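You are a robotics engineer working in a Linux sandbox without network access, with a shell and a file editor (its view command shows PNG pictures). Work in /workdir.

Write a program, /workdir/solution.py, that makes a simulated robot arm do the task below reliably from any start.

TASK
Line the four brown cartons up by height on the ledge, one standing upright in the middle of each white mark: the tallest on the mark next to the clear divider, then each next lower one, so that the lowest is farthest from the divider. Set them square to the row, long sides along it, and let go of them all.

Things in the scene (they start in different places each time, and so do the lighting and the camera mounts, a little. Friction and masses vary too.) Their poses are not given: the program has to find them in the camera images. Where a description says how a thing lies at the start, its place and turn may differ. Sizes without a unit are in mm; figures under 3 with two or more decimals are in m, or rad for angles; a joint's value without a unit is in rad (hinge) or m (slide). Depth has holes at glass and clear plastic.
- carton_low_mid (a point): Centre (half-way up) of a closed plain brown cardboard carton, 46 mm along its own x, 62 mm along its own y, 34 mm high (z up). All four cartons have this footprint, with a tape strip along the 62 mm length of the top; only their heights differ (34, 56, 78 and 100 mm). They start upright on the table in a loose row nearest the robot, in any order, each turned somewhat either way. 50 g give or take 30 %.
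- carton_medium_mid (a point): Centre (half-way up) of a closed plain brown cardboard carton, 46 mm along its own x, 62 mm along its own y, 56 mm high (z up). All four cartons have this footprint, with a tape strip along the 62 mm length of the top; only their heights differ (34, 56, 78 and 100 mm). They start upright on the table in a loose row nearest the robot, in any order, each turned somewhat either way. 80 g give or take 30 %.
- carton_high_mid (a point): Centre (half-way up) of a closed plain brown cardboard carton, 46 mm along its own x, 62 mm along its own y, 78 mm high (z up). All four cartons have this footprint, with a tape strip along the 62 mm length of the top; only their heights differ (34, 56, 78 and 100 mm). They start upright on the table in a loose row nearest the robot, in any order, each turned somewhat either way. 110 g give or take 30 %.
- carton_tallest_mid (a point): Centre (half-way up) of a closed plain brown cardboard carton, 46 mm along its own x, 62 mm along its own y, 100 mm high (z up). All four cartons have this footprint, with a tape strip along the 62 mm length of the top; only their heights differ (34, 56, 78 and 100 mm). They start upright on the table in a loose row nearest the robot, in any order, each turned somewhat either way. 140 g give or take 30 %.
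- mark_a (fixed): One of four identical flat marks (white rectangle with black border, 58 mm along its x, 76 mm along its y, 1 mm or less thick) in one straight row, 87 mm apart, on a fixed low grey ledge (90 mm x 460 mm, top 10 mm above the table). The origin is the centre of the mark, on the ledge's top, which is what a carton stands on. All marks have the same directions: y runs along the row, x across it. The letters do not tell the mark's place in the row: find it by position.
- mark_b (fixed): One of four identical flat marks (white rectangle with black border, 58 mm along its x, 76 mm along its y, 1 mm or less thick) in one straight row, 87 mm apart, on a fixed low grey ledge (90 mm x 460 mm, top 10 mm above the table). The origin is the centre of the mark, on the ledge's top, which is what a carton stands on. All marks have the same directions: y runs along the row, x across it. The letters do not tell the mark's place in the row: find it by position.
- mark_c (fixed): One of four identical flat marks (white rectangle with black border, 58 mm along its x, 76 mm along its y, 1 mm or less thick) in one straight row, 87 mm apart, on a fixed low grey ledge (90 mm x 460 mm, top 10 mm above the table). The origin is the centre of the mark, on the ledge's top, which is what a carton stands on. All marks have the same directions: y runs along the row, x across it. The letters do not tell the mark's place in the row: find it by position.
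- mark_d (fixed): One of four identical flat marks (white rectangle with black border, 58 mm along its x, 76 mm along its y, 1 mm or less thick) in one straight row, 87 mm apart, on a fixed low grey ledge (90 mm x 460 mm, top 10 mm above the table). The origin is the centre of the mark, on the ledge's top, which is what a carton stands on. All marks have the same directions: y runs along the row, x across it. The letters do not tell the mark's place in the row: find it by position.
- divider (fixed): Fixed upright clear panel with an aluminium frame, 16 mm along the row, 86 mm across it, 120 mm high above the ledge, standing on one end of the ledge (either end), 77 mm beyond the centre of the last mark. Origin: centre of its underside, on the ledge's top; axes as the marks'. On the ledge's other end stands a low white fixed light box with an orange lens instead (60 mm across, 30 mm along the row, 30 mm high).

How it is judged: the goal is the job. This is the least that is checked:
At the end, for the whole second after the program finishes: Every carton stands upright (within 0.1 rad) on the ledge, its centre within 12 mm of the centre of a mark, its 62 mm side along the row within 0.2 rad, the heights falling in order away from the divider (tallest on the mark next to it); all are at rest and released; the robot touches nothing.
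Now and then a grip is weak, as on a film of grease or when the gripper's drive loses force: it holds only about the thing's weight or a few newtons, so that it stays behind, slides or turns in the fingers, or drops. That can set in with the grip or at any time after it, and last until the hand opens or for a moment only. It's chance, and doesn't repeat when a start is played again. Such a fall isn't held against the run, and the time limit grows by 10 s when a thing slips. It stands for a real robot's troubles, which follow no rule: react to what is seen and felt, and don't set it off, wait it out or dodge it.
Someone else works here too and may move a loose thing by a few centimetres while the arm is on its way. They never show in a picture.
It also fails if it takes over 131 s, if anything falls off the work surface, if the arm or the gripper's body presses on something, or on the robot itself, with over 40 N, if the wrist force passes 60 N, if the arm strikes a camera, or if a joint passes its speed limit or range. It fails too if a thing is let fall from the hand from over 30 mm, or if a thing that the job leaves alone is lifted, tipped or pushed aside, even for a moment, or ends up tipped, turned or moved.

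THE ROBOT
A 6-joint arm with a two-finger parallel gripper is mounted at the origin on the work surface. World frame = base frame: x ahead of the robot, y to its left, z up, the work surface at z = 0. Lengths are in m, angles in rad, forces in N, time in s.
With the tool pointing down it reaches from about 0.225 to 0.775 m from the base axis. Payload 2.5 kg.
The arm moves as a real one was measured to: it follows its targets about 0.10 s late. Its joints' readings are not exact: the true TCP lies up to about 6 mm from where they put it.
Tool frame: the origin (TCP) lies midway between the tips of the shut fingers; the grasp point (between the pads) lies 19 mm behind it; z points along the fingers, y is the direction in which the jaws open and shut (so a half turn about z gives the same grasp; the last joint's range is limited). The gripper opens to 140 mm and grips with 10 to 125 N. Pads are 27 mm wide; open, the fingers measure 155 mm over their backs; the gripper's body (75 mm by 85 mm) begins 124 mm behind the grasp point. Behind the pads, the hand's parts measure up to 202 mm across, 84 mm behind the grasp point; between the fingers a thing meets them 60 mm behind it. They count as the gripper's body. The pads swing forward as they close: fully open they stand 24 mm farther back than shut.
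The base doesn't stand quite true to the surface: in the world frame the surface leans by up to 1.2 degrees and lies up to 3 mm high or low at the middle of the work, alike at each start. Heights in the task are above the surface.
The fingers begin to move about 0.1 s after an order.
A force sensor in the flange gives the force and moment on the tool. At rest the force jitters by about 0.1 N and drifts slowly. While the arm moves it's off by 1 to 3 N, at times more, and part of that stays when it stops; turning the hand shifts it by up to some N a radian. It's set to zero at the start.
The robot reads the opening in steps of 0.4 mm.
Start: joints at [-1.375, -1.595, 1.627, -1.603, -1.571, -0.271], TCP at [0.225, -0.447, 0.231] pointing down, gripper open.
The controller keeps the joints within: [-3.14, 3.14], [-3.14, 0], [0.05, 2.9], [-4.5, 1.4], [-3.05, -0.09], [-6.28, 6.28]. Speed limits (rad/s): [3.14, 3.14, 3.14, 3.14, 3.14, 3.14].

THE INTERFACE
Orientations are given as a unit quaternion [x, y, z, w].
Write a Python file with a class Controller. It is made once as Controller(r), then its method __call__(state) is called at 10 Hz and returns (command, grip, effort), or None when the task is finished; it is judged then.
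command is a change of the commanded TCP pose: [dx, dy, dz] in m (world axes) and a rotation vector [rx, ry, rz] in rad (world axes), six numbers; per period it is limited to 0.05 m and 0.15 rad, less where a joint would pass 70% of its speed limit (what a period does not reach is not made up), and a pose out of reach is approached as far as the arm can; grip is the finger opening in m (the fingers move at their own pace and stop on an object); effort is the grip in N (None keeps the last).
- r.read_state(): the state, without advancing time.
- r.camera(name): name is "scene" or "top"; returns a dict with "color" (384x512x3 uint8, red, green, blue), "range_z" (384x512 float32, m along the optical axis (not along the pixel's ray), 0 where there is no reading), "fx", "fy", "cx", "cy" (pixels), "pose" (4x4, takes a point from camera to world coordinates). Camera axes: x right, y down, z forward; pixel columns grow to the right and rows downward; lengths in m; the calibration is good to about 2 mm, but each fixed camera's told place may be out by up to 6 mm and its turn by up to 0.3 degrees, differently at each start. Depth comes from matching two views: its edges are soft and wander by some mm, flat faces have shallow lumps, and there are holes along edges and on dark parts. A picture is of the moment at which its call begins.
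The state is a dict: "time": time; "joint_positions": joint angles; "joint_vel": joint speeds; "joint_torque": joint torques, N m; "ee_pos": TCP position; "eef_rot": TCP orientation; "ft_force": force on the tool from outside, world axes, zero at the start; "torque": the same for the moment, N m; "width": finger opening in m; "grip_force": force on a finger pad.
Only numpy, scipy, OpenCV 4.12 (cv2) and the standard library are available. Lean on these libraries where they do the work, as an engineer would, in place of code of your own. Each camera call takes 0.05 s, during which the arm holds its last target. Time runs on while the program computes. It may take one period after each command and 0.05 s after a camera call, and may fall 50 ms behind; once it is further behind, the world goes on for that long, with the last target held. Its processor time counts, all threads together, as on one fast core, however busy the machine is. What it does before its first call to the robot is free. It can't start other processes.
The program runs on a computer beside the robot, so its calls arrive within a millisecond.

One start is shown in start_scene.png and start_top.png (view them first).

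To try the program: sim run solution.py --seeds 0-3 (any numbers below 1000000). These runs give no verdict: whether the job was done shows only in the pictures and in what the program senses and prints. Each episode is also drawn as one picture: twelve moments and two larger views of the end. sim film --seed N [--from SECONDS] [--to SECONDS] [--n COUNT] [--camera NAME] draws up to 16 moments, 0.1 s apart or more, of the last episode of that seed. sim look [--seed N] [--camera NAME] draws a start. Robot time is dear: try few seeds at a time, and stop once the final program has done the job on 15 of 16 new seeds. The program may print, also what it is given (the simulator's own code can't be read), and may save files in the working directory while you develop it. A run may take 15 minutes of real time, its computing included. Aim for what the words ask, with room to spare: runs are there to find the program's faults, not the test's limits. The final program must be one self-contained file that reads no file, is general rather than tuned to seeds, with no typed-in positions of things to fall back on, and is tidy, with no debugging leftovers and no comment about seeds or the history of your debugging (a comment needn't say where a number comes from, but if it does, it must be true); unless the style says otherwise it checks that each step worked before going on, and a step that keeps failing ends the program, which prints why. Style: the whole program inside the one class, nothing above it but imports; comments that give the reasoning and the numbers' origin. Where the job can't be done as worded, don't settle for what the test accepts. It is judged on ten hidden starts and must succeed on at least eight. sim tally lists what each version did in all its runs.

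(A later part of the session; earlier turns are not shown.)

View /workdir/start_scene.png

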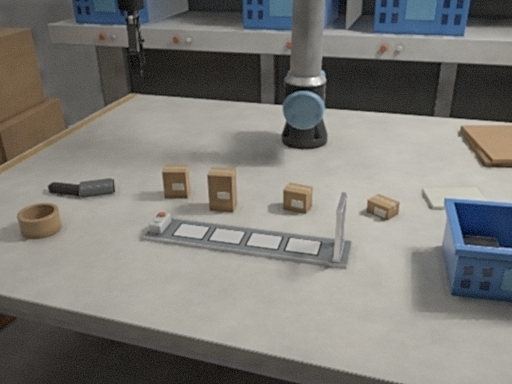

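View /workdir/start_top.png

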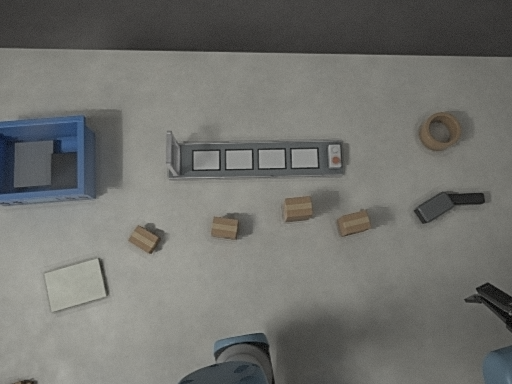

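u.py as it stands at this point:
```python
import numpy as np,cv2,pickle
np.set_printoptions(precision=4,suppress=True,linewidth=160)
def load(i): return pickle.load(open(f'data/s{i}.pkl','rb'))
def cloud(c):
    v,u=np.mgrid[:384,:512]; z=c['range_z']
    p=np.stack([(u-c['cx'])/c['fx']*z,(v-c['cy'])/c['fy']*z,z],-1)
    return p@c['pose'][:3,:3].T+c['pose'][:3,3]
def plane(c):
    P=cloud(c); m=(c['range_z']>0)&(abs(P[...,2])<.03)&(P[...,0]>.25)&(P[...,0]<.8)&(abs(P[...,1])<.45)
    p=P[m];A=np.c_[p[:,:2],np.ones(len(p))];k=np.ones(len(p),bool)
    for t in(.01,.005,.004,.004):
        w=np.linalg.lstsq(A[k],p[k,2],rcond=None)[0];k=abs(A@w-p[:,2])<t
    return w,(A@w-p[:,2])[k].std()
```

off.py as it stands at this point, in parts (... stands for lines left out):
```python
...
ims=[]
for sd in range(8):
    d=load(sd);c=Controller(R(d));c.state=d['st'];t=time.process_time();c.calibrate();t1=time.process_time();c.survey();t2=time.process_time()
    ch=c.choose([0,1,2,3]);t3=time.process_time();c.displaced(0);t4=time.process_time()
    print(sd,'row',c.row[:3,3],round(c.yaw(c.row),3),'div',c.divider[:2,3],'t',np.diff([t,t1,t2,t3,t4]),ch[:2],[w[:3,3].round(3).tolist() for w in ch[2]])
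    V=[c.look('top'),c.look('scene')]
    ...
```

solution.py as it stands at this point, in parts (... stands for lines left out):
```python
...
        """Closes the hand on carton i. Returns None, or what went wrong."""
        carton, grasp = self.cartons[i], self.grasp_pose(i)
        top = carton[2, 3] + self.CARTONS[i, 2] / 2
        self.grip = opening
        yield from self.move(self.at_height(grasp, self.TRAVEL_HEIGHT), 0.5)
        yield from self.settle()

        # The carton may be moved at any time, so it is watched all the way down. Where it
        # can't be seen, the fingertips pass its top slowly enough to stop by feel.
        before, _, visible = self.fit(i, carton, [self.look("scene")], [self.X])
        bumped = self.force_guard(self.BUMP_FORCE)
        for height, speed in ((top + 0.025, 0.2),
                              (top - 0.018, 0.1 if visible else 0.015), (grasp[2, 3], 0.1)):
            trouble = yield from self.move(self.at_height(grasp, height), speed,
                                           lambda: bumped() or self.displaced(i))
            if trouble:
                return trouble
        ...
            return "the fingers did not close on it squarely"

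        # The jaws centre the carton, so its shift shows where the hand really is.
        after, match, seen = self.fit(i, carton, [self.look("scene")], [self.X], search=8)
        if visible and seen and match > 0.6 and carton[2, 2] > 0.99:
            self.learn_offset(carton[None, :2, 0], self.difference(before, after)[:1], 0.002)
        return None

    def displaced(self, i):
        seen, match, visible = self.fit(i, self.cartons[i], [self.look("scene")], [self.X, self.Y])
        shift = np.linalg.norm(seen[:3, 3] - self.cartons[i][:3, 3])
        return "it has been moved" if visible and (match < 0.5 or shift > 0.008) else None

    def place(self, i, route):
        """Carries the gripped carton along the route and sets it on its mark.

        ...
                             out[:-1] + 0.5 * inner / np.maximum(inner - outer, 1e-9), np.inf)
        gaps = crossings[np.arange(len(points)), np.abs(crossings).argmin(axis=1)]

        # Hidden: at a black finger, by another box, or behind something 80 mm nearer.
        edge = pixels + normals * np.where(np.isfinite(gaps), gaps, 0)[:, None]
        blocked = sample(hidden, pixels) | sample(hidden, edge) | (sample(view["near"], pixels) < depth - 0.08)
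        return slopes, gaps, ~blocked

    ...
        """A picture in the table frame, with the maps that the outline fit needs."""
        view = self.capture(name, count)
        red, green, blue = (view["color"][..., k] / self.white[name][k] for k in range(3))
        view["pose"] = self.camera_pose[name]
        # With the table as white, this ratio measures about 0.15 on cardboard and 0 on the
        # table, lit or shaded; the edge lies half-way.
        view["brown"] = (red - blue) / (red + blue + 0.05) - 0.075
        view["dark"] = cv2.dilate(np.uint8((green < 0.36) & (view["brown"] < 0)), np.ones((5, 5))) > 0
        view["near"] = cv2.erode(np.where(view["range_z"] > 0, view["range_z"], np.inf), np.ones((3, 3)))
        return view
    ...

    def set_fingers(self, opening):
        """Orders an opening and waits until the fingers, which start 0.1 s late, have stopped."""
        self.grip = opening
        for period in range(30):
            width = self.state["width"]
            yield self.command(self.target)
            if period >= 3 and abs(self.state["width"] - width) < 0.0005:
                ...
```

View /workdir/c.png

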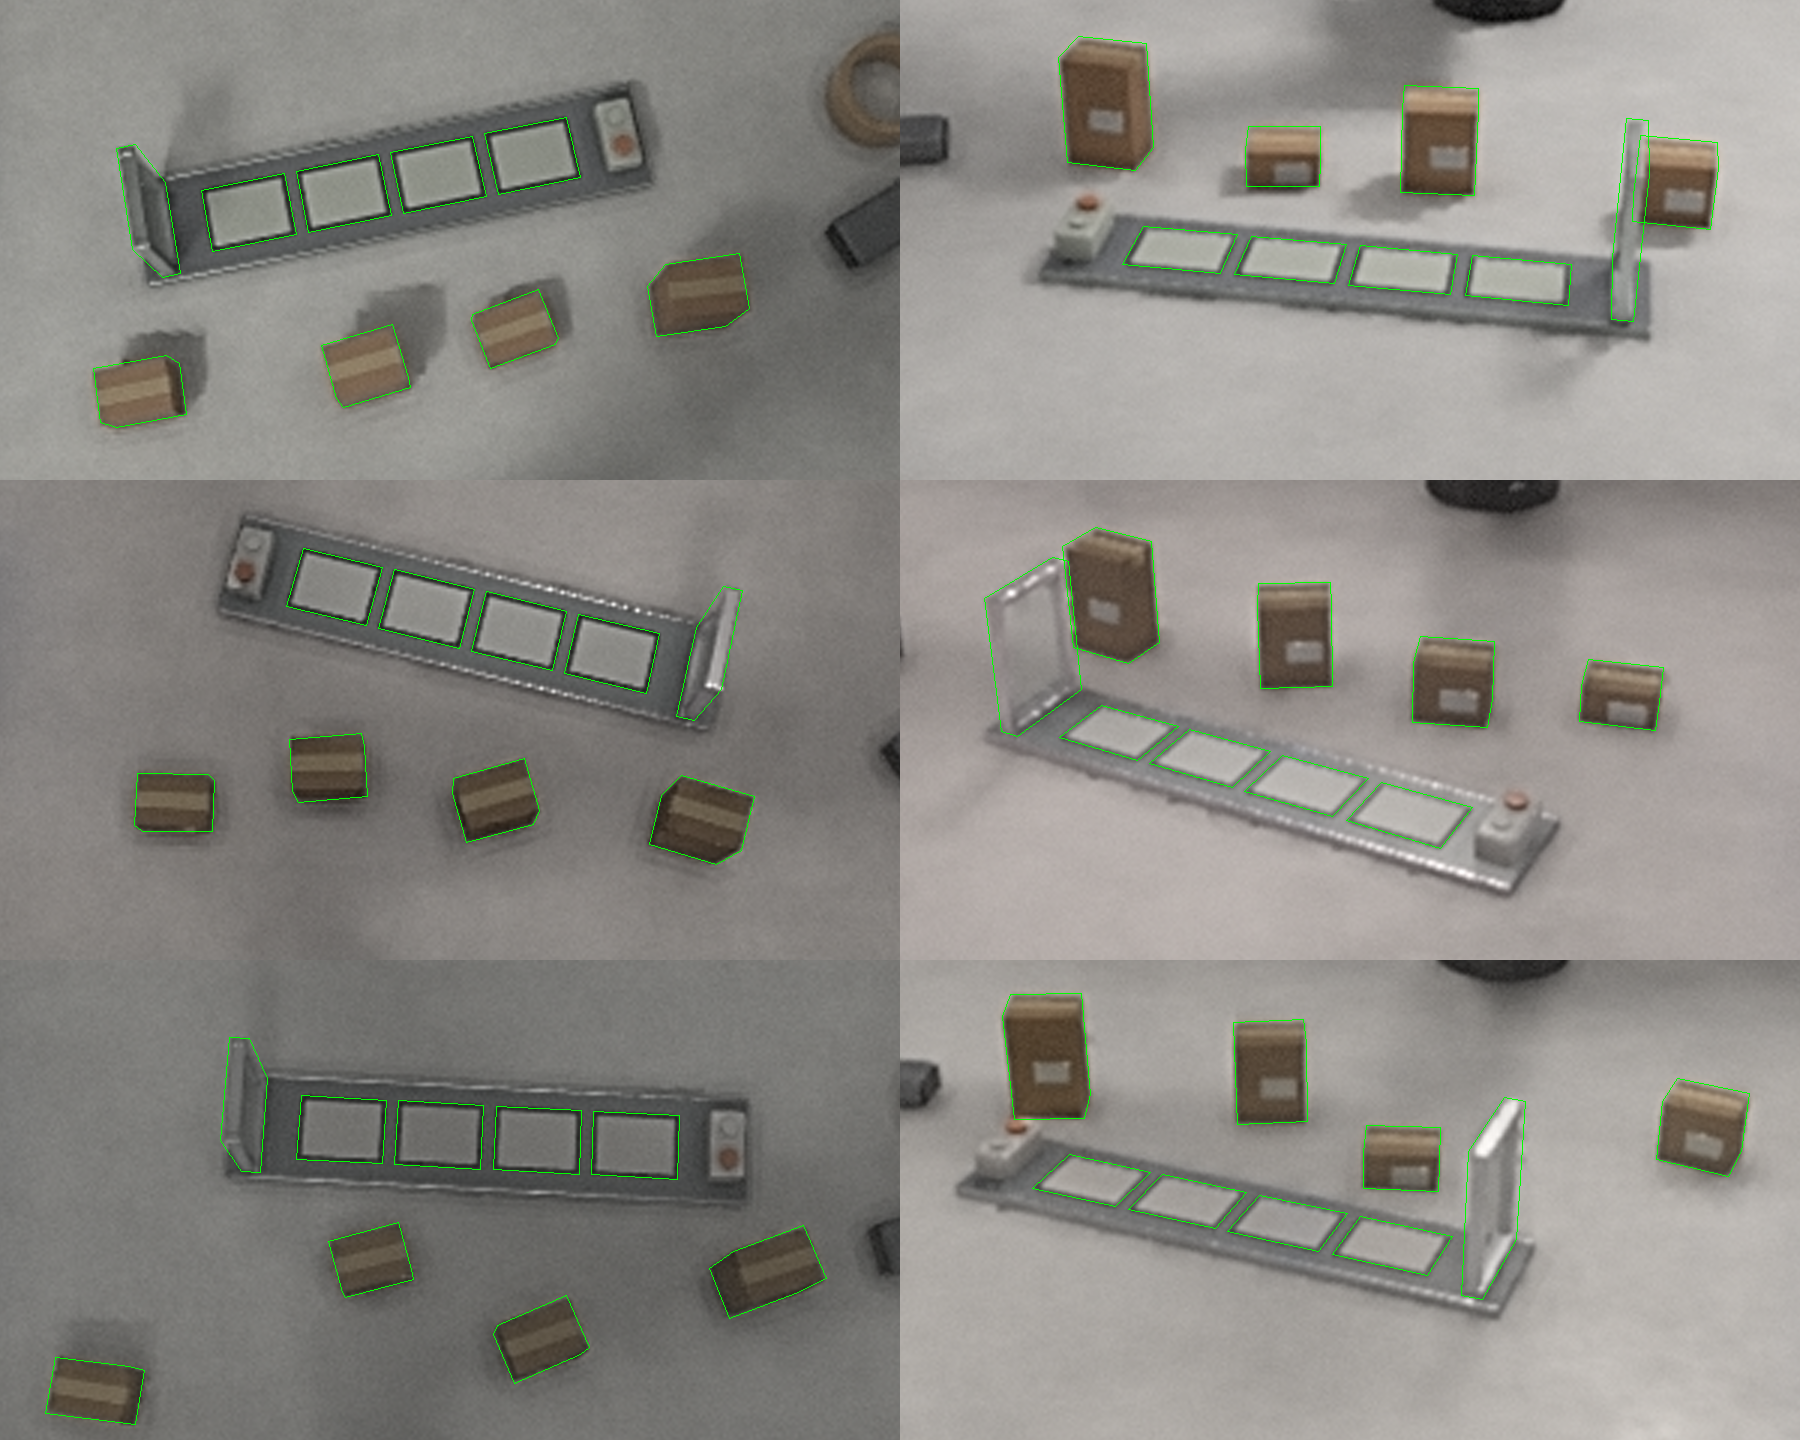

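```bash
cd /workdir; python3 - <<'E'
s=open('solution.py').read()
def rep(a,b):
    global s
    assert s.count(a)==1,a
    s=s.replace(a,b)
rep("""        # Hidden: at a black finger, by another box, or behind something 80 mm nearer.
        edge = pixels + normals * np.where(np.isfinite(gaps), gaps, 0)[:, None]
""","""        # That ratio shrinks dark faces. Red less blue blurs evenly instead, so the area
        # under its step, over 5 pixels, says where the edge really is.
        edge = pixels + normals * np.where(np.isfinite(gaps), gaps, 0)[:, None]
        out = np.linspace(-2.5, 2.5, 11)
        step = sample(view["tint"], edge[:, None] + normals[:, None] * out[:, None], order=1)
        filled = (step.mean(axis=1) - step[:, -1]) / np.maximum(step[:, 0] - step[:, -1], 0.03)
        gaps += np.clip(5 * (filled - 0.5), -1, 1)

        # Hidden: at a black finger, by another box, or behind something 80 mm nearer.
""")
rep("""        view["brown"] = (red - blue) / (red + blue + 0.05) - 0.075
""","""        view["brown"] = view["tint"] / (red + blue + 0.05) - 0.075
""")
rep("""        view["pose"] = self.camera_pose[name]
""","""        view["pose"] = self.camera_pose[name]
        view["tint"] = red - blue
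""")
rep("""        self.grip = opening
        yield from self.move(self.at_height(grasp, self.TRAVEL_HEIGHT), 0.5)
        yield from self.settle()
""","""
        def sight():
            return self.fit(i, carton, [self.look("scene")], [self.X, self.Y])

        def moved():
            now, match, still_visible = sight()
            shift = np.linalg.norm(now[:3, 3] - before[:3, 3])
            if visible and still_visible and (match < 0.6 * first_match or shift > 0.008):
                return "it has been moved"
            return None

        before, first_match, visible = sight()
        self.grip = opening
        yield from self.move(self.at_height(grasp, self.TRAVEL_HEIGHT), 0.5)
        yield from self.settle()
""")
rep("""        before, _, visible = self.fit(i, carton, [self.look("scene")], [self.X])
""","")
rep("bumped() or self.displaced(i)","bumped() or moved()")
rep("""after, match, seen = self.fit(i, carton, [self.look("scene")], [self.X], search=8)
        if visible and seen and""","""after, match, still_visible = sight()
        if visible and still_visible and""")
a=s.index("    def displaced");b=s.index("    def place(")
s=s[:a]+s[b:]
open('solution.py','w').write(s)
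E
sed -i 's/c.displaced(0);//' off.py; OMP_NUM_THREADS=1 python3 off.py | grep -v row
cat > tail.txt <<'E'

import pickle
Base=Controller
class Controller(Base):
    def __init__(s,r):
        super().__init__(r); s.log=[];s.fits=[];s.ims=[];s.tag=None
        np.set_printoptions(precision=2,suppress=True,linewidth=160)
    def __call__(s,st):
        try: o=super().__call__(st)
        except Exception:
            import traceback;print(traceback.format_exc());o=None
        s.log.append((st,None if s.target is None else s.target.copy(),s.grip))
        if s.tag is None: s.tag=int(abs(s.row[1,3])*1e5);print('tag',s.tag)
        if o is None: pickle.dump((s.log,s.fits,s.ims),open(f'/workdir/data/log{s.tag}.pkl','wb'))
        return s.inject(o)
    def inject(s,o): return o
    def fit(s,i,pose,views,fr,search=5):
        o=super().fit(i,pose,views,fr,search)
        if 5 not in fr:
            v=views[0];px=s.project(v,s.apply(o[0],s.CORNERS*s.CARTONS[i]))[0];u,w=np.clip(px.mean(0).astype(int)-40,0,None)
            s.fits.append((s.state['time'],i,fr,s.difference(pose,o[0]),o[1],o[2],np.uint8(v['color'][w:w+80,u:u+80]),v['dark'][w:w+80,u:u+80].copy(),px-[u,w]))
        return o
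    def survey(s):
        super().survey()
        print('   survey',{i:((s.miss(i)*1e3).round(1).tolist(),s.difference(s.goals[i],s.cartons[i])[3:].round(2).tolist()[-1 if s.cartons[i][2,2]>.999 else 0:]) for i in range(4) if np.linalg.norm(s.miss(i))<.03 or s.cartons[i][2,2]<.999})
    def learn_offset(s,d,e,g):
        super().learn_offset(d,e,g);print('   learn',g,e*1e3,s.offset*1e3)
E
cat solution.py tail.txt > dev.py; sim run dev.py --seeds 0-1; ls pics
```

```text
    0 [0.4749 0.0421] 0.17 ([-0.16, 0.02, -0.02], 1.0) ([2.64, 0.07, 0.03], 0.78) 0.1
    1 [ 0.4415 -0.0587] 0.38 ([-0.11, -0.37, 0.02], 1.0) ([1.68, 0.35, 0.02], 1.0) 0.1
    2 [ 0.4582 -0.1953] -0.16 ([0.07, -0.49, -0.0], 1.0) ([0.83, 1.81, 0.06], 0.99) 0.1
    3 [0.3947 0.231 ] 0.45 ([0.34, 1.12, 0.04], 1.0) ([1.26, -1.52, -0.08], 0.91) 0.1
    0 [ 0.4558 -0.0657] 0.32 ([-0.41, -0.91, -0.02], 1.0) ([3.03, 0.64, 0.01], 0.99) 0.1
    1 [0.4131 0.259 ] 0.14 ([-0.23, 0.66, 0.03], 1.0) ([2.33, -2.53, 0.04], 1.0) 0.1
    2 [0.4253 0.0627] 0.26 ([-0.14, -0.17, -0.01], 1.0) ([0.66, 0.27, -0.01], 0.98) 0.1
    3 [ 0.473  -0.2217] 0.11 ([0.22, -1.53, -0.03], 1.0) ([2.87, 1.97, 0.07], 0.94) 0.1
    0 [ 0.39   -0.2473] 0.3 ([-0.1, 0.03, 0.01], 1.0) ([0.26, 0.43, -0.03], 0.85) 0.1
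    1 [0.5062 0.1065] 0.18 ([0.25, -0.75, -0.02], 1.0) ([-0.48, 0.46, 0.01], 1.0) 0.1
    2 [ 0.4988 -0.1258] 0.08 ([0.24, -0.15, -0.02], 1.0) ([-1.03, -0.17, 0.03], 1.0) 0.1
    3 [0.4409 0.2235] -0.14 ([0.57, -0.87, -0.05], 1.0) ([-2.26, -0.01, 0.04], 1.0) 0.1
    0 [0.4448 0.2415] -0.28 ([-0.13, -0.47, -0.0], 1.0) ([2.1, 1.12, 0.03], 0.85) 0.1
    1 [ 0.4231 -0.2468] 0.25 ([-0.24, 0.47, -0.01], 0.98) ([1.82, 0.11, 0.02], 1.0) 0.1
    2 [0.4273 0.0887] 0.2 ([-0.18, -0.7, -0.03], 1.0) ([0.75, 0.38, 0.0], 1.0) 0.1
    3 [ 0.4397 -0.0926] 0.39 ([-0.11, -0.28, 0.01], 0.98) ([0.8, 0.53, -0.02], 1.0) 0.1
    0 [0.447  0.2262] 0.07 ([-0.12, -0.28, -0.03], 1.0) ([4.16, 0.41, 0.02], 0.7) 0.1
    1 [0.488  0.0931] 0.15 ([-0.17, -0.04, -0.04], 1.0) ([2.37, 0.32, 0.04], 0.89) 0.1
    2 [ 0.4695 -0.0539] 0.37 ([0.11, -0.12, -0.01], 1.0) ([-0.5, 0.23, 0.05], 0.87) 0.1
    3 [ 0.4657 -0.2297] -0.2 ([-0.67, 1.02, -0.01], 1.0) ([1.93, 0.09, 0.04], 0.97) 0.1
    0 [ 0.4292 -0.0731] -0.28 ([0.08, -0.77, 0.0], 1.0) ([0.7, 1.63, -0.02], 0.99) 0.1
    1 [0.4412 0.0805] -0.34 ([-0.08, -0.25, -0.0], 1.0) ([0.46, 1.29, 0.12], 0.95) 0.1
    2 [ 0.4187 -0.2464] -0.27 ([-0.3, -0.3, 0.02], 1.0) ([1.37, 2.17, -0.13], 0.99) 0.1
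    3 [0.4303 0.2559] 0.05 ([-0.47, -0.43, -0.08], 1.0) ([0.92, 0.25, 0.02], 0.98) 0.1
    0 [0.4895 0.0375] 0.27 ([-0.25, -0.27, -0.02], 0.99) ([2.81, 0.22, -0.01], 0.76) 0.1
    1 [0.3733 0.2665] -0.11 ([0.11, -0.49, -0.04], 0.98) ([1.81, 0.6, 0.06], 0.88) 0.1
    2 [ 0.4197 -0.107 ] 0.38 ([-0.0, -0.34, -0.01], 1.0) ([-0.08, -0.2, 0.02], 0.97) 0.1
    3 [ 0.4775 -0.2953] 0.37 ([-0.07, -0.09, -0.02], 0.93) ([1.51, 0.28, 0.03], 0.96) 0.1
    0 [0.4507 0.032 ] -0.32 ([-0.2, -0.1, -0.01], 1.0) ([5.09, 1.93, -0.0], 0.81) 0.1
    1 [0.4125 0.2869] -0.51 ([-0.6, 0.91, -0.0], 1.0) ([5.65, 0.88, 0.24], 0.75) 0.1
    2 [ 0.4519 -0.2482] 0.42 ([-0.18, -1.79, -0.02], 1.0) ([4.56, 0.93, 0.02], 0.99) 0.1
    3 [ 0.4867 -0.0967] 0.31 ([-0.6, -0.84, -0.06], 1.0) ([2.94, 0.48, 0.02], 0.97) 0.1
seed 0: ran (82.15 s, 1.3 s of it while the program computed)
  peaks (forces smoothed over 0.04 s; joint_speed as a share of its limit): {'wrist_N': 12.48, 'joint_speed': 0.62}
  printed:
       survey {}
    tag 7938
       learn 0.002 [7.76] [6.9  1.17]
    [  9.5 s] the 34 mm carton: set down
       survey {0: ([5.3, 0.5], [0.01])}
       learn 0.001 [5.08] [10.37 -5.27]
       learn 0.002 [-2.] [ 9.78 -4.9 ]
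    [ 20.1 s] the 34 mm carton: set down
       survey {0: ([2.0, 1.0], [-0.03, -0.19, 0.02])}
       learn 0.001 [1.82] [10.94 -5.6 ]
    [ 30.2 s] the 34 mm carton: set down
       survey {0: ([-0.0, 0.3], [0.04])}
       learn 0.001 [-0.06] [10.91 -5.59]
       learn 0.002 [-2.61] [10.13 -8.37]
    [ 42.2 s] the 56 mm carton: set down
       survey {0: ([-0.1, -1.2], [-0.02]), 1: ([-1.4, 2.1], [0.04])}
       learn 0.001 [-1.74] [ 9.04 -7.39]
       learn 0.002 [-3.36] [ 8.07 -7.09]
    [ 53.8 s] the 78 mm carton: set down
       survey {0: ([0.1, -0.9], [-0.02]), 1: ([-1.6, -0.7], [0.01]), 2: ([0.7, 3.8], [-0.03])}
       learn 0.001 [0.07] [ 8.12 -7.11]
       learn 0.002 [2.79] [ 8.89 -4.92]
    [ 68.7 s] the 100 mm carton: set down
       survey {0: ([-0.0, -1.1], [-0.02]), 1: ([-1.5, -0.6], [0.03]), 2: ([0.5, 0.8], [-0.01]), 3: ([-2.9, -5.0], [-0.04])}
       learn 0.001 [-1.99] [ 7.61 -4.01]
       learn 0.002 [-3.67] [ 6.6  -3.37]
    [ 78.3 s] the 100 mm carton: set down
       survey {0: ([0.1, -1.0], [0.01]), 1: ([-1.3, -0.6], [0.04]), 2: ([0.6, 1.0], [-0.0]), 3: ([1.3, 0.2], [0.01])}
       learn 0.001 [1.29] [ 7.47 -3.57]
    [ 80.6 s] done: all cartons seen within 1.4 mm of their marks
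seed 1: ran (75.06 s, 1.21 s of it while the program computed)
  peaks (forces smoothed over 0.04 s; joint_speed as a share of its limit): {'wrist_N': 27.1, 'joint_speed': 0.55}
  printed:
       survey {}
    tag 3769
       learn 0.002 [0.67] [0.57 0.19]
    [  9.3 s] the 34 mm carton: set down
       survey {0: ([2.6, 1.8], [0.01])}
       learn 0.001 [2.89] [ 3.36 -1.72]
       learn 0.002 [-2.24] [ 2.58 -1.3 ]
    [ 23.5 s] the 56 mm carton: set down
       survey {0: ([3.0, 1.9], [0.03]), 1: ([2.3, -0.9], [0.1])}
       learn 0.001 [2.1] [ 4.05 -1.29]
       learn 0.002 [0.78] [ 4.19 -0.82]
    [ 34.1 s] the 56 mm carton: set down
       survey {0: ([3.0, 2.1], [0.03]), 1: ([-1.8, -0.0], [0.0])}
       learn 0.001 [-1.8] [ 2.87 -0.44]
       learn 0.002 [-0.29] [ 2.82 -0.6 ]
    [ 46.2 s] the 78 mm carton: set down
       survey {0: ([3.0, 2.1], [0.03]), 1: ([-2.3, -0.7], [-0.02, 0.11, -0.02]), 2: ([0.5, 0.3], [0.06])}
       learn 0.001 [0.59] [ 3.25 -0.75]
       learn 0.002 [-0.56] [ 3.07 -0.68]
    [ 56.8 s] the 56 mm carton: set down
       survey {0: ([3.3, 2.2], [0.02]), 1: ([1.5, 0.7], [0.06]), 2: ([0.6, 0.3], [0.06])}
       learn 0.001 [1.61] [ 4.17 -0.55]
       learn 0.002 [-7.12] [1.73 1.55]
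    [ 70.7 s] the 100 mm carton: set down
       survey {0: ([3.0, 2.1], [0.03]), 1: ([1.5, 0.7], [0.06]), 2: ([1.3, 0.5], [0.06]), 3: ([-0.1, 1.4], [-0.03])}
       learn 0.001 [0.1] [1.8  1.57]
    [ 73.5 s] done: all cartons seen within 3.7 mm of their marks
seed 0 drawn, picture: /workdir/pics/film_10_0.png
seed 1 drawn, picture: /workdir/pics/film_10_1.png
2 run
film_10_0.png
film_10_1.png
```

View /workdir/pics/film_10_1.png

```bash
cd /workdir; cat > lg.py <<'E'
from u import *
import sys
log,fits,_=pickle.load(open(f'data/log{sys.argv[1]}.pkl','rb'));a,b=map(float,sys.argv[2:4])
np.set_printoptions(precision=1,floatmode='fixed')
for st,t,g in log:
    if a<=st['time']<=b:
        f=[x for x in fits if x[0]==st['time']]
        print('%.2f'%st['time'],st['ee_pos']*1e3,'dz%.1f'%((t[2,3]-st['ee_pos'][2])*1e3),'F',st['ft_force'],'w%.1f g%.1f'%(st['width']*1e3,st['grip_force']),*['%s m%.2f %d'%((x[3]*[1e3,1e3,1e3,100,100,100])[x[2]],x[4],x[5]) for x in f])
sel=fits if len(sys.argv)>4 else [x for x in fits if a<=x[0]<=b]
sel=[sel[k] for k in np.unique(np.linspace(0,len(sel)-1,48).astype(int))];T=[]
for x in sel:
    im=x[6][...,::-1].copy();im[x[7],0]=np.maximum(im[x[7],0],130);im=cv2.resize(im,(240,240),interpolation=cv2.INTER_CUBIC)
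    cv2.polylines(im,[cv2.convexHull(np.int32(x[8]*3+1.5))],True,(0,255,0));cv2.putText(im,'%.1f m%.2f v%d'%(x[0],x[4],x[5]),(2,235),0,.6,(0,0,255),2);T.append(im)
T+=[T[0]*0]*(-len(T)%8);cv2.imwrite('c.png',np.vstack([np.hstack(T[k:k+8]) for k in range(0,len(T),8)]))
E
python3 lg.py 3769 59 71 all
```

View /workdir/c.png

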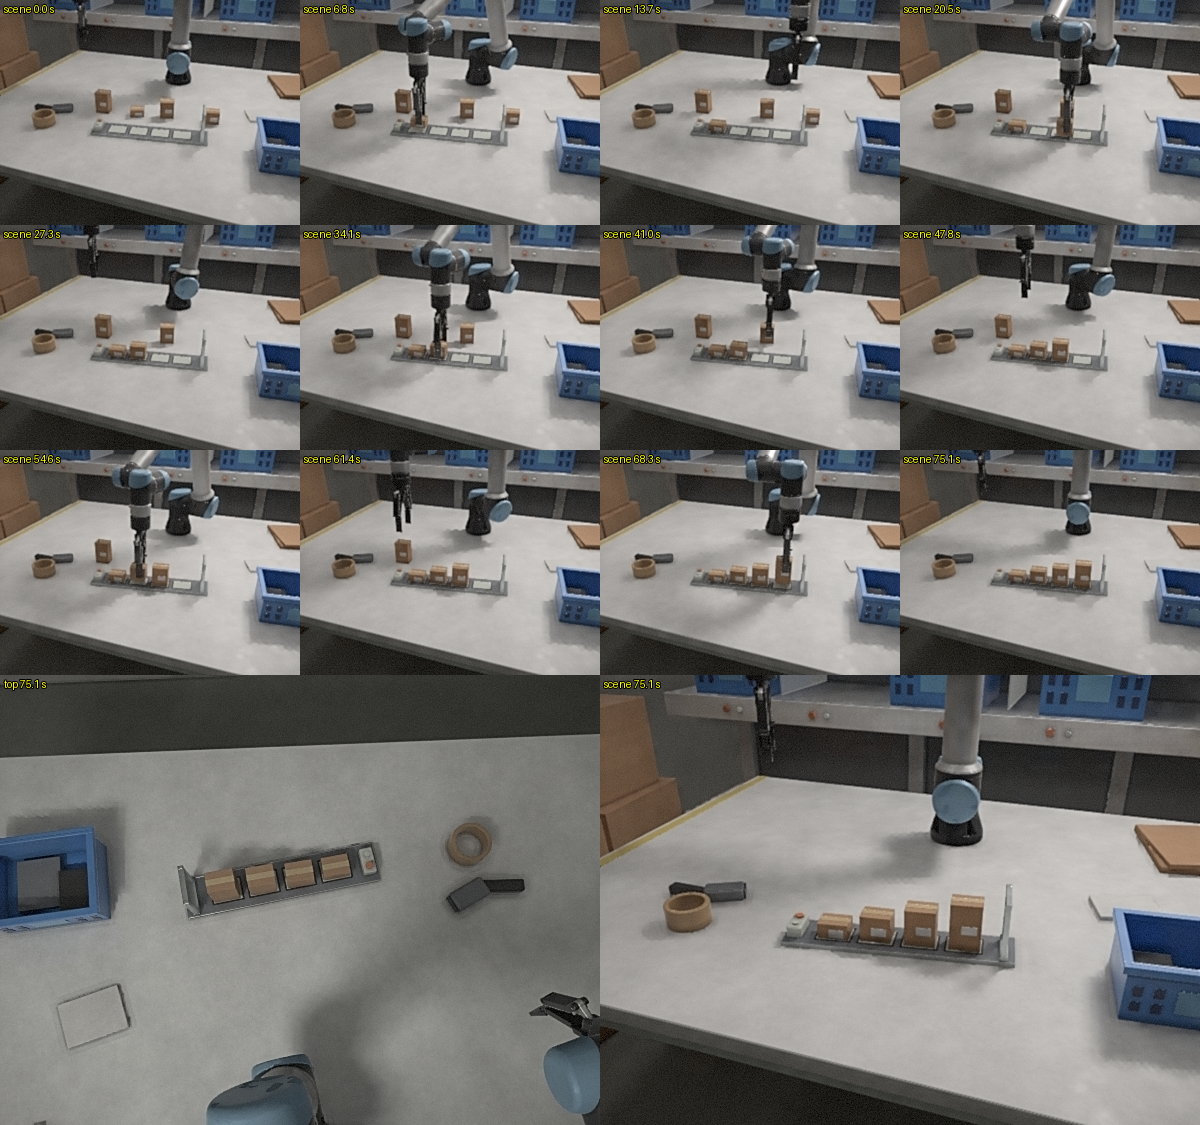

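```text
59.08 [ 240.5 -424.5  228.1] dz3.1 F [-0.6 -1.0 -0.2] w100.2 g0.0
59.18 [ 228.5 -438.3  230.0] dz1.2 F [ 0.5 -0.4  0.4] w100.2 g0.0
59.28 [ 222.9 -444.7  230.9] dz0.3 F [-0.0  0.4  0.5] w100.2 g0.0
59.38 [ 222.0 -445.8  231.1] dz-1.7 F [0.1 0.4 0.3] w100.2 g0.0 [2.4 1.7] m0.98 1
59.89 [ 223.8 -444.3  230.7] dz-5.0 F [-0.4 -0.3  0.2] w100.2 g0.0
59.99 [ 231.6 -437.1  228.6] dz-8.4 F [-0.7 -1.2  0.3] w100.2 g0.0
60.09 [ 246.5 -423.7  224.7] dz-11.8 F [-1.4 -0.8  0.6] w100.2 g0.0
60.19 [ 268.5 -404.0  219.1] dz-15.3 F [-1.2 -1.7  0.4] w100.2 g0.0
60.29 [ 297.5 -377.9  211.6] dz-16.9 F [-1.3 -2.3  0.1] w100.2 g0.0
60.39 [ 331.6 -346.9  202.8] dz-17.2 F [-0.7 -1.5 -0.7] w100.2 g0.0
60.49 [ 366.5 -315.0  193.8] dz-15.5 F [-1.3 -3.1 -0.4] w100.2 g0.0
60.59 [ 399.6 -284.4  185.2] dz-12.3 F [-2.2 -0.8  0.0] w100.2 g0.0
60.69 [ 426.5 -259.2  178.0] dz-8.9 F [-1.9 -0.1 -0.0] w100.2 g0.0
60.79 [ 446.6 -240.4  172.7] dz-5.4 F [-2.3 -0.1  1.0] w100.2 g0.0
60.89 [ 459.7 -228.2  169.2] dz-1.9 F [-2.1 -0.5  0.2] w100.2 g0.0
60.99 [ 465.9 -222.4  167.6] dz-0.3 F [-1.8 -0.3  0.0] w100.2 g0.0
61.09 [ 467.0 -221.5  167.3] dz-7.5 F [-2.2 -1.0  0.4] w100.2 g0.0
61.19 [ 467.2 -221.6  165.5] dz-20.7 F [-2.6 -0.4  0.9] w100.2 g0.0 [2.4 1.8] m0.95 1
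61.34 [ 467.5 -221.7  156.5] dz-26.7 F [-1.9 -1.3  1.7] w100.2 g0.0 [2.3 1.7] m0.94 1
61.49 [ 467.5 -221.6  141.7] dz-19.4 F [-1.9 -1.1  1.4] w100.2 g0.0 [2.4 1.8] m0.95 1
61.64 [ 467.4 -221.4  128.5] dz-14.7 F [-2.4 -1.0  0.8] w100.2 g0.0 [2.4 1.8] m0.93 1
61.79 [ 467.7 -221.5  120.5] dz-15.4 F [-1.2 -0.8  1.5] w100.2 g0.0 [1.5 1.5] m0.88 1
61.94 [ 467.7 -221.4  111.9] dz-15.4 F [-1.9 -0.3  1.5] w100.2 g0.0 [1.2 1.3] m0.88 1
62.09 [ 467.8 -221.4  103.3] dz-15.4 F [-2.1 -1.6  1.6] w100.2 g0.0 [0.8 1.1] m0.87 1
62.24 [ 467.9 -221.4   94.7] dz-15.4 F [-2.2 -0.6  1.3] w100.2 g0.0 [0.8 1.1] m0.89 1
62.39 [ 468.0 -221.4   86.1] dz-14.8 F [-1.8 -0.8  0.7] w100.2 g0.0 [0.9 1.0] m0.89 1
62.54 [ 468.1 -221.4   77.7] dz-14.3 F [-1.9 -0.6  1.4] w100.2 g0.0 [1.0 1.0] m0.89 1
62.69 [ 468.1 -221.4   69.7] dz-14.3 F [-1.4 -1.3  1.4] w100.2 g0.0 [0.7 0.9] m0.93 1
62.84 [ 468.2 -221.3   61.7] dz-14.3 F [-1.5 -0.7  0.7] w100.2 g0.0 [0.6 0.9] m0.93 1
62.99 [ 468.3 -221.3   53.7] dz-6.3 F [-1.5 -0.9  1.6] w100.2 g0.0 [0.4 1.0] m0.91 1
63.14 [ 468.2 -221.1   47.6] dz-0.2 F [-1.6 -0.7  0.2] w100.2 g0.0
63.24 [ 468.3 -221.2   47.3] dz0.0 F [-1.5 -0.8  0.6] w100.2 g0.0
63.34 [ 468.3 -221.2   47.3] dz0.0 F [-1.6 -0.7  0.6] w100.2 g0.0
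63.44 [ 468.3 -221.2   47.3] dz0.0 F [-1.5 -0.9  0.4] w77.5 g0.0
63.54 [ 468.4 -221.2   47.4] dz-0.0 F [-1.6 -0.2  0.5] w52.5 g0.2
63.64 [ 468.4 -221.3   47.5] dz-0.2 F [-1.4 -0.9  2.4] w45.4 g25.0
63.74 [ 468.4 -221.3   47.5] dz5.9 F [-1.4 -0.7  2.7] w45.4 g25.0 [-4.7  1.0] m0.93 1 [ 2.2  1.3 -1.2] m0.93 1
63.94 [ 468.2 -221.1   48.7] dz16.7 F [-1.8 -0.8 -1.4] w45.4 g24.8 [-0.0 -0.4 -0.3] m0.93 1
64.09 [ 468.7 -221.0   56.0] dz15.6 F [-1.7 -0.7 -2.1] w45.4 g24.8 [-0.1 -2.6 -1.0] m0.95 1
64.24 [ 469.8 -221.2   66.5] dz5.1 F [-1.8 -0.9 -1.5] w45.4 g24.8 [ 0.0 -1.7 -1.4] m0.94 1
64.39 [ 470.3 -218.8   71.3] dz0.3 F [-2.4 -1.5 -0.1] w45.4 g24.8 [-0.0 -1.5 -1.4] m0.94 1
64.54 [ 470.6 -206.9   71.4] dz0.2 F [-1.7 -3.3 -1.5] w45.4 g24.8 [-0.2 -1.7 -2.4] m0.87 1
64.69 [ 471.1 -187.9   71.5] dz0.2 F [-1.2 -2.3 -0.5] w45.4 g24.8 [-0.3 -1.3 -1.5] m0.94 1
64.84 [ 471.6 -168.5   71.6] dz0.1 F [-2.1 -2.1  0.6] w45.4 g24.8 [-0.2 -1.3 -1.1] m0.92 1
64.99 [ 472.1 -149.0   71.6] dz0.2 F [-1.5 -2.6 -1.0] w45.4 g24.8 [-0.4 -1.2 -1.1] m0.89 1
65.14 [ 472.6 -129.6   71.7] dz0.1 F [-1.4 -2.4 -1.3] w45.4 g24.8 [-0.6 -0.5 -0.7] m0.94 1
65.29 [ 473.1 -110.2   71.7] dz0.2 F [-1.2 -1.9 -0.9] w45.4 g24.8 [-0.7 -0.3 -0.9] m0.92 1
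65.44 [473.6 -90.8  71.8] dz0.1 F [-1.2 -2.7 -0.9] w45.4 g24.8 [-0.9 -0.4 -0.4] m0.96 1
65.59 [474.1 -71.4  71.8] dz0.2 F [-1.2 -2.4 -0.9] w45.4 g24.8 [-1.0 -0.8 -0.7] m0.90 1
65.74 [474.6 -52.0  71.9] dz0.1 F [-1.1 -2.5 -0.3] w45.4 g24.8 [-1.3 -2.9 -0.2] m0.93 1
65.89 [475.1 -32.6  71.9] dz0.2 F [-1.6 -2.8 -1.4] w45.4 g24.8 [-1.4 -2.8 -0.3] m0.96 1
66.04 [475.6 -13.2  71.9] dz0.2 F [-2.1 -3.2 -1.3] w45.4 g24.8 [-1.1 -2.8  1.1] m0.97 1
66.19 [476.0   6.2  72.0] dz0.2 F [-1.9 -2.4 -1.2] w45.4 g24.8 [-1.1 -2.6  1.4] m0.96 1
66.34 [476.5  25.6  72.0] dz0.2 F [-1.4 -2.5  0.1] w45.4 g24.8 [-1.6 -2.6  0.7] m0.94 1
66.49 [477.0  45.0  72.0] dz0.2 F [-1.2 -3.2 -0.6] w45.4 g24.8 [-2.0 -3.6  0.3] m0.96 1
66.64 [477.5  64.4  72.1] dz0.2 F [-1.4 -2.5 -0.8] w45.4 g24.8 [-2.1 -3.0 -1.2] m0.96 1
66.79 [478.0  83.8  72.1] dz0.2 F [-2.3 -1.7 -0.9] w45.4 g24.8 [-2.0 -0.6 -1.3] m0.96 1
66.94 [478.5 103.2  72.1] dz0.2 F [-1.0 -3.2 -1.0] w45.4 g24.8 [-1.8 -0.1 -1.0] m0.91 1
67.09 [479.0 122.6  72.2] dz0.2 F [-1.7 -2.7 -0.2] w45.4 g24.8 [-1.7  1.1 -1.1] m0.89 1
67.24 [479.5 142.0  72.3] dz0.2 F [-1.5 -3.4 -0.6] w45.4 g24.8 [-1.3  1.1  0.0] m0.89 1
67.39 [479.8 159.0  72.3] dz0.2 F [-1.6 -1.8 -0.9] w45.4 g24.8 [-1.3  1.1  1.3] m0.89 1
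67.54 [482.2 166.6  72.3] dz0.4 F [-2.5 -0.4 -0.9] w45.4 g24.8 [-1.4  1.0  1.4] m0.89 1
67.69 [493.2 167.0  72.5] dz0.3 F [-3.9 -0.8 -1.4] w45.4 g24.8 [-1.4  1.0  1.3] m0.90 1
67.84 [510.8 167.0  72.7] dz0.3 F [-2.9 -1.0 -0.8] w45.4 g24.8 [-1.3  1.1  1.6] m0.88 1
67.99 [528.8 167.0  72.8] dz0.4 F [-3.6 -0.9 -0.6] w45.4 g24.8 [-1.6 -3.7  0.9] m0.92 1
68.14 [546.8 167.0  73.0] dz0.3 F [-2.5 -1.1 -0.6] w45.4 g24.8 [-1.5 -3.3  1.6] m0.97 1
68.29 [562.5 167.0  73.1] dz0.2 F [-1.5 -1.5 -1.7] w45.4 g24.8 [-1.6 -3.4  1.4] m0.89 1
68.44 [569.6 166.9  73.2] dz0.2 F [-1.4 -0.8 -1.0] w45.4 g24.8
68.54 [569.9 167.0  73.2] dz-1.0 F [-1.8 -0.9 -0.9] w45.4 g24.8 [-1.7 -3.1  1.0] m0.95 1
68.69 [570.0 167.0  73.0] dz-2.0 F [-1.8 -1.2 -0.6] w45.4 g24.8
68.79 [570.0 167.0  71.9] dz-2.1 F [-2.1 -1.0 -0.7] w45.4 g24.8
68.89 [570.0 167.0  70.7] dz-2.1 F [-2.1 -0.9 -0.4] w45.4 g24.8
68.99 [570.0 167.0  69.6] dz-2.1 F [-1.9 -0.8 -0.5] w45.4 g24.8
69.09 [570.0 167.0  68.4] dz-2.1 F [-1.5 -1.2 -0.3] w45.4 g24.8
69.19 [570.0 167.0  67.2] dz-2.1 F [-1.8 -0.8 -0.1] w45.4 g24.8
69.29 [570.0 167.0  66.0] dz-2.1 F [-1.6 -1.1 -0.2] w45.4 g24.8
69.39 [570.0 167.0  64.9] dz-2.1 F [-1.8 -1.4 -0.3] w45.4 g24.8
69.49 [570.0 167.0  63.7] dz-2.1 F [-1.8 -0.7 -0.6] w45.4 g24.8
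69.59 [570.0 167.0  62.5] dz-2.1 F [-1.9 -1.1 -0.5] w45.4 g24.8
69.69 [570.0 167.0  61.3] dz-2.1 F [-1.5 -0.9 -0.3] w45.4 g24.8
69.79 [570.0 167.0  60.2] dz-2.1 F [-1.7 -0.4 -0.4] w45.4 g24.8
69.89 [570.0 167.0  59.0] dz-2.1 F [-1.8 -0.5 -0.6] w45.4 g24.8
69.99 [570.1 167.0  57.9] dz0.0 F [-3.5  0.7  8.1] w45.4 g25.5
70.09 [570.2 167.1  57.9] dz0.0 F [-3.9 -0.7  8.1] w45.4 g25.5
70.19 [570.1 167.0  58.0] dz-0.1 F [-2.0 -0.8  2.2] w45.4 g25.0
70.29 [570.2 167.0  58.0] dz-0.1 F [-1.3 -0.6  2.0] w45.4 g25.0
70.39 [570.1 167.0  57.9] dz-0.0 F [-1.7 -0.9  0.4] w67.7 g0.0
70.49 [570.1 167.0  57.9] dz-0.0 F [-1.5 -0.8  0.7] w93.0 g0.0
70.59 [570.1 167.0  57.8] dz0.0 F [-1.4 -0.7  0.4] w100.2 g0.0
70.69 [570.1 167.0  57.9] dz7.4 F [-1.4 -0.7  0.6] w100.2 g0.0
70.79 [569.8 167.0  59.6] dz20.6 F [-0.8 -0.1 -0.7] w100.2 g0.0
70.89 [569.7 167.0  67.8] dz34.6 F [-1.8 -0.9 -1.6] w100.2 g0.0
70.99 [569.6 167.0  83.4] dz41.2 F [-1.7 -1.0 -1.3] w100.2 g0.0
```

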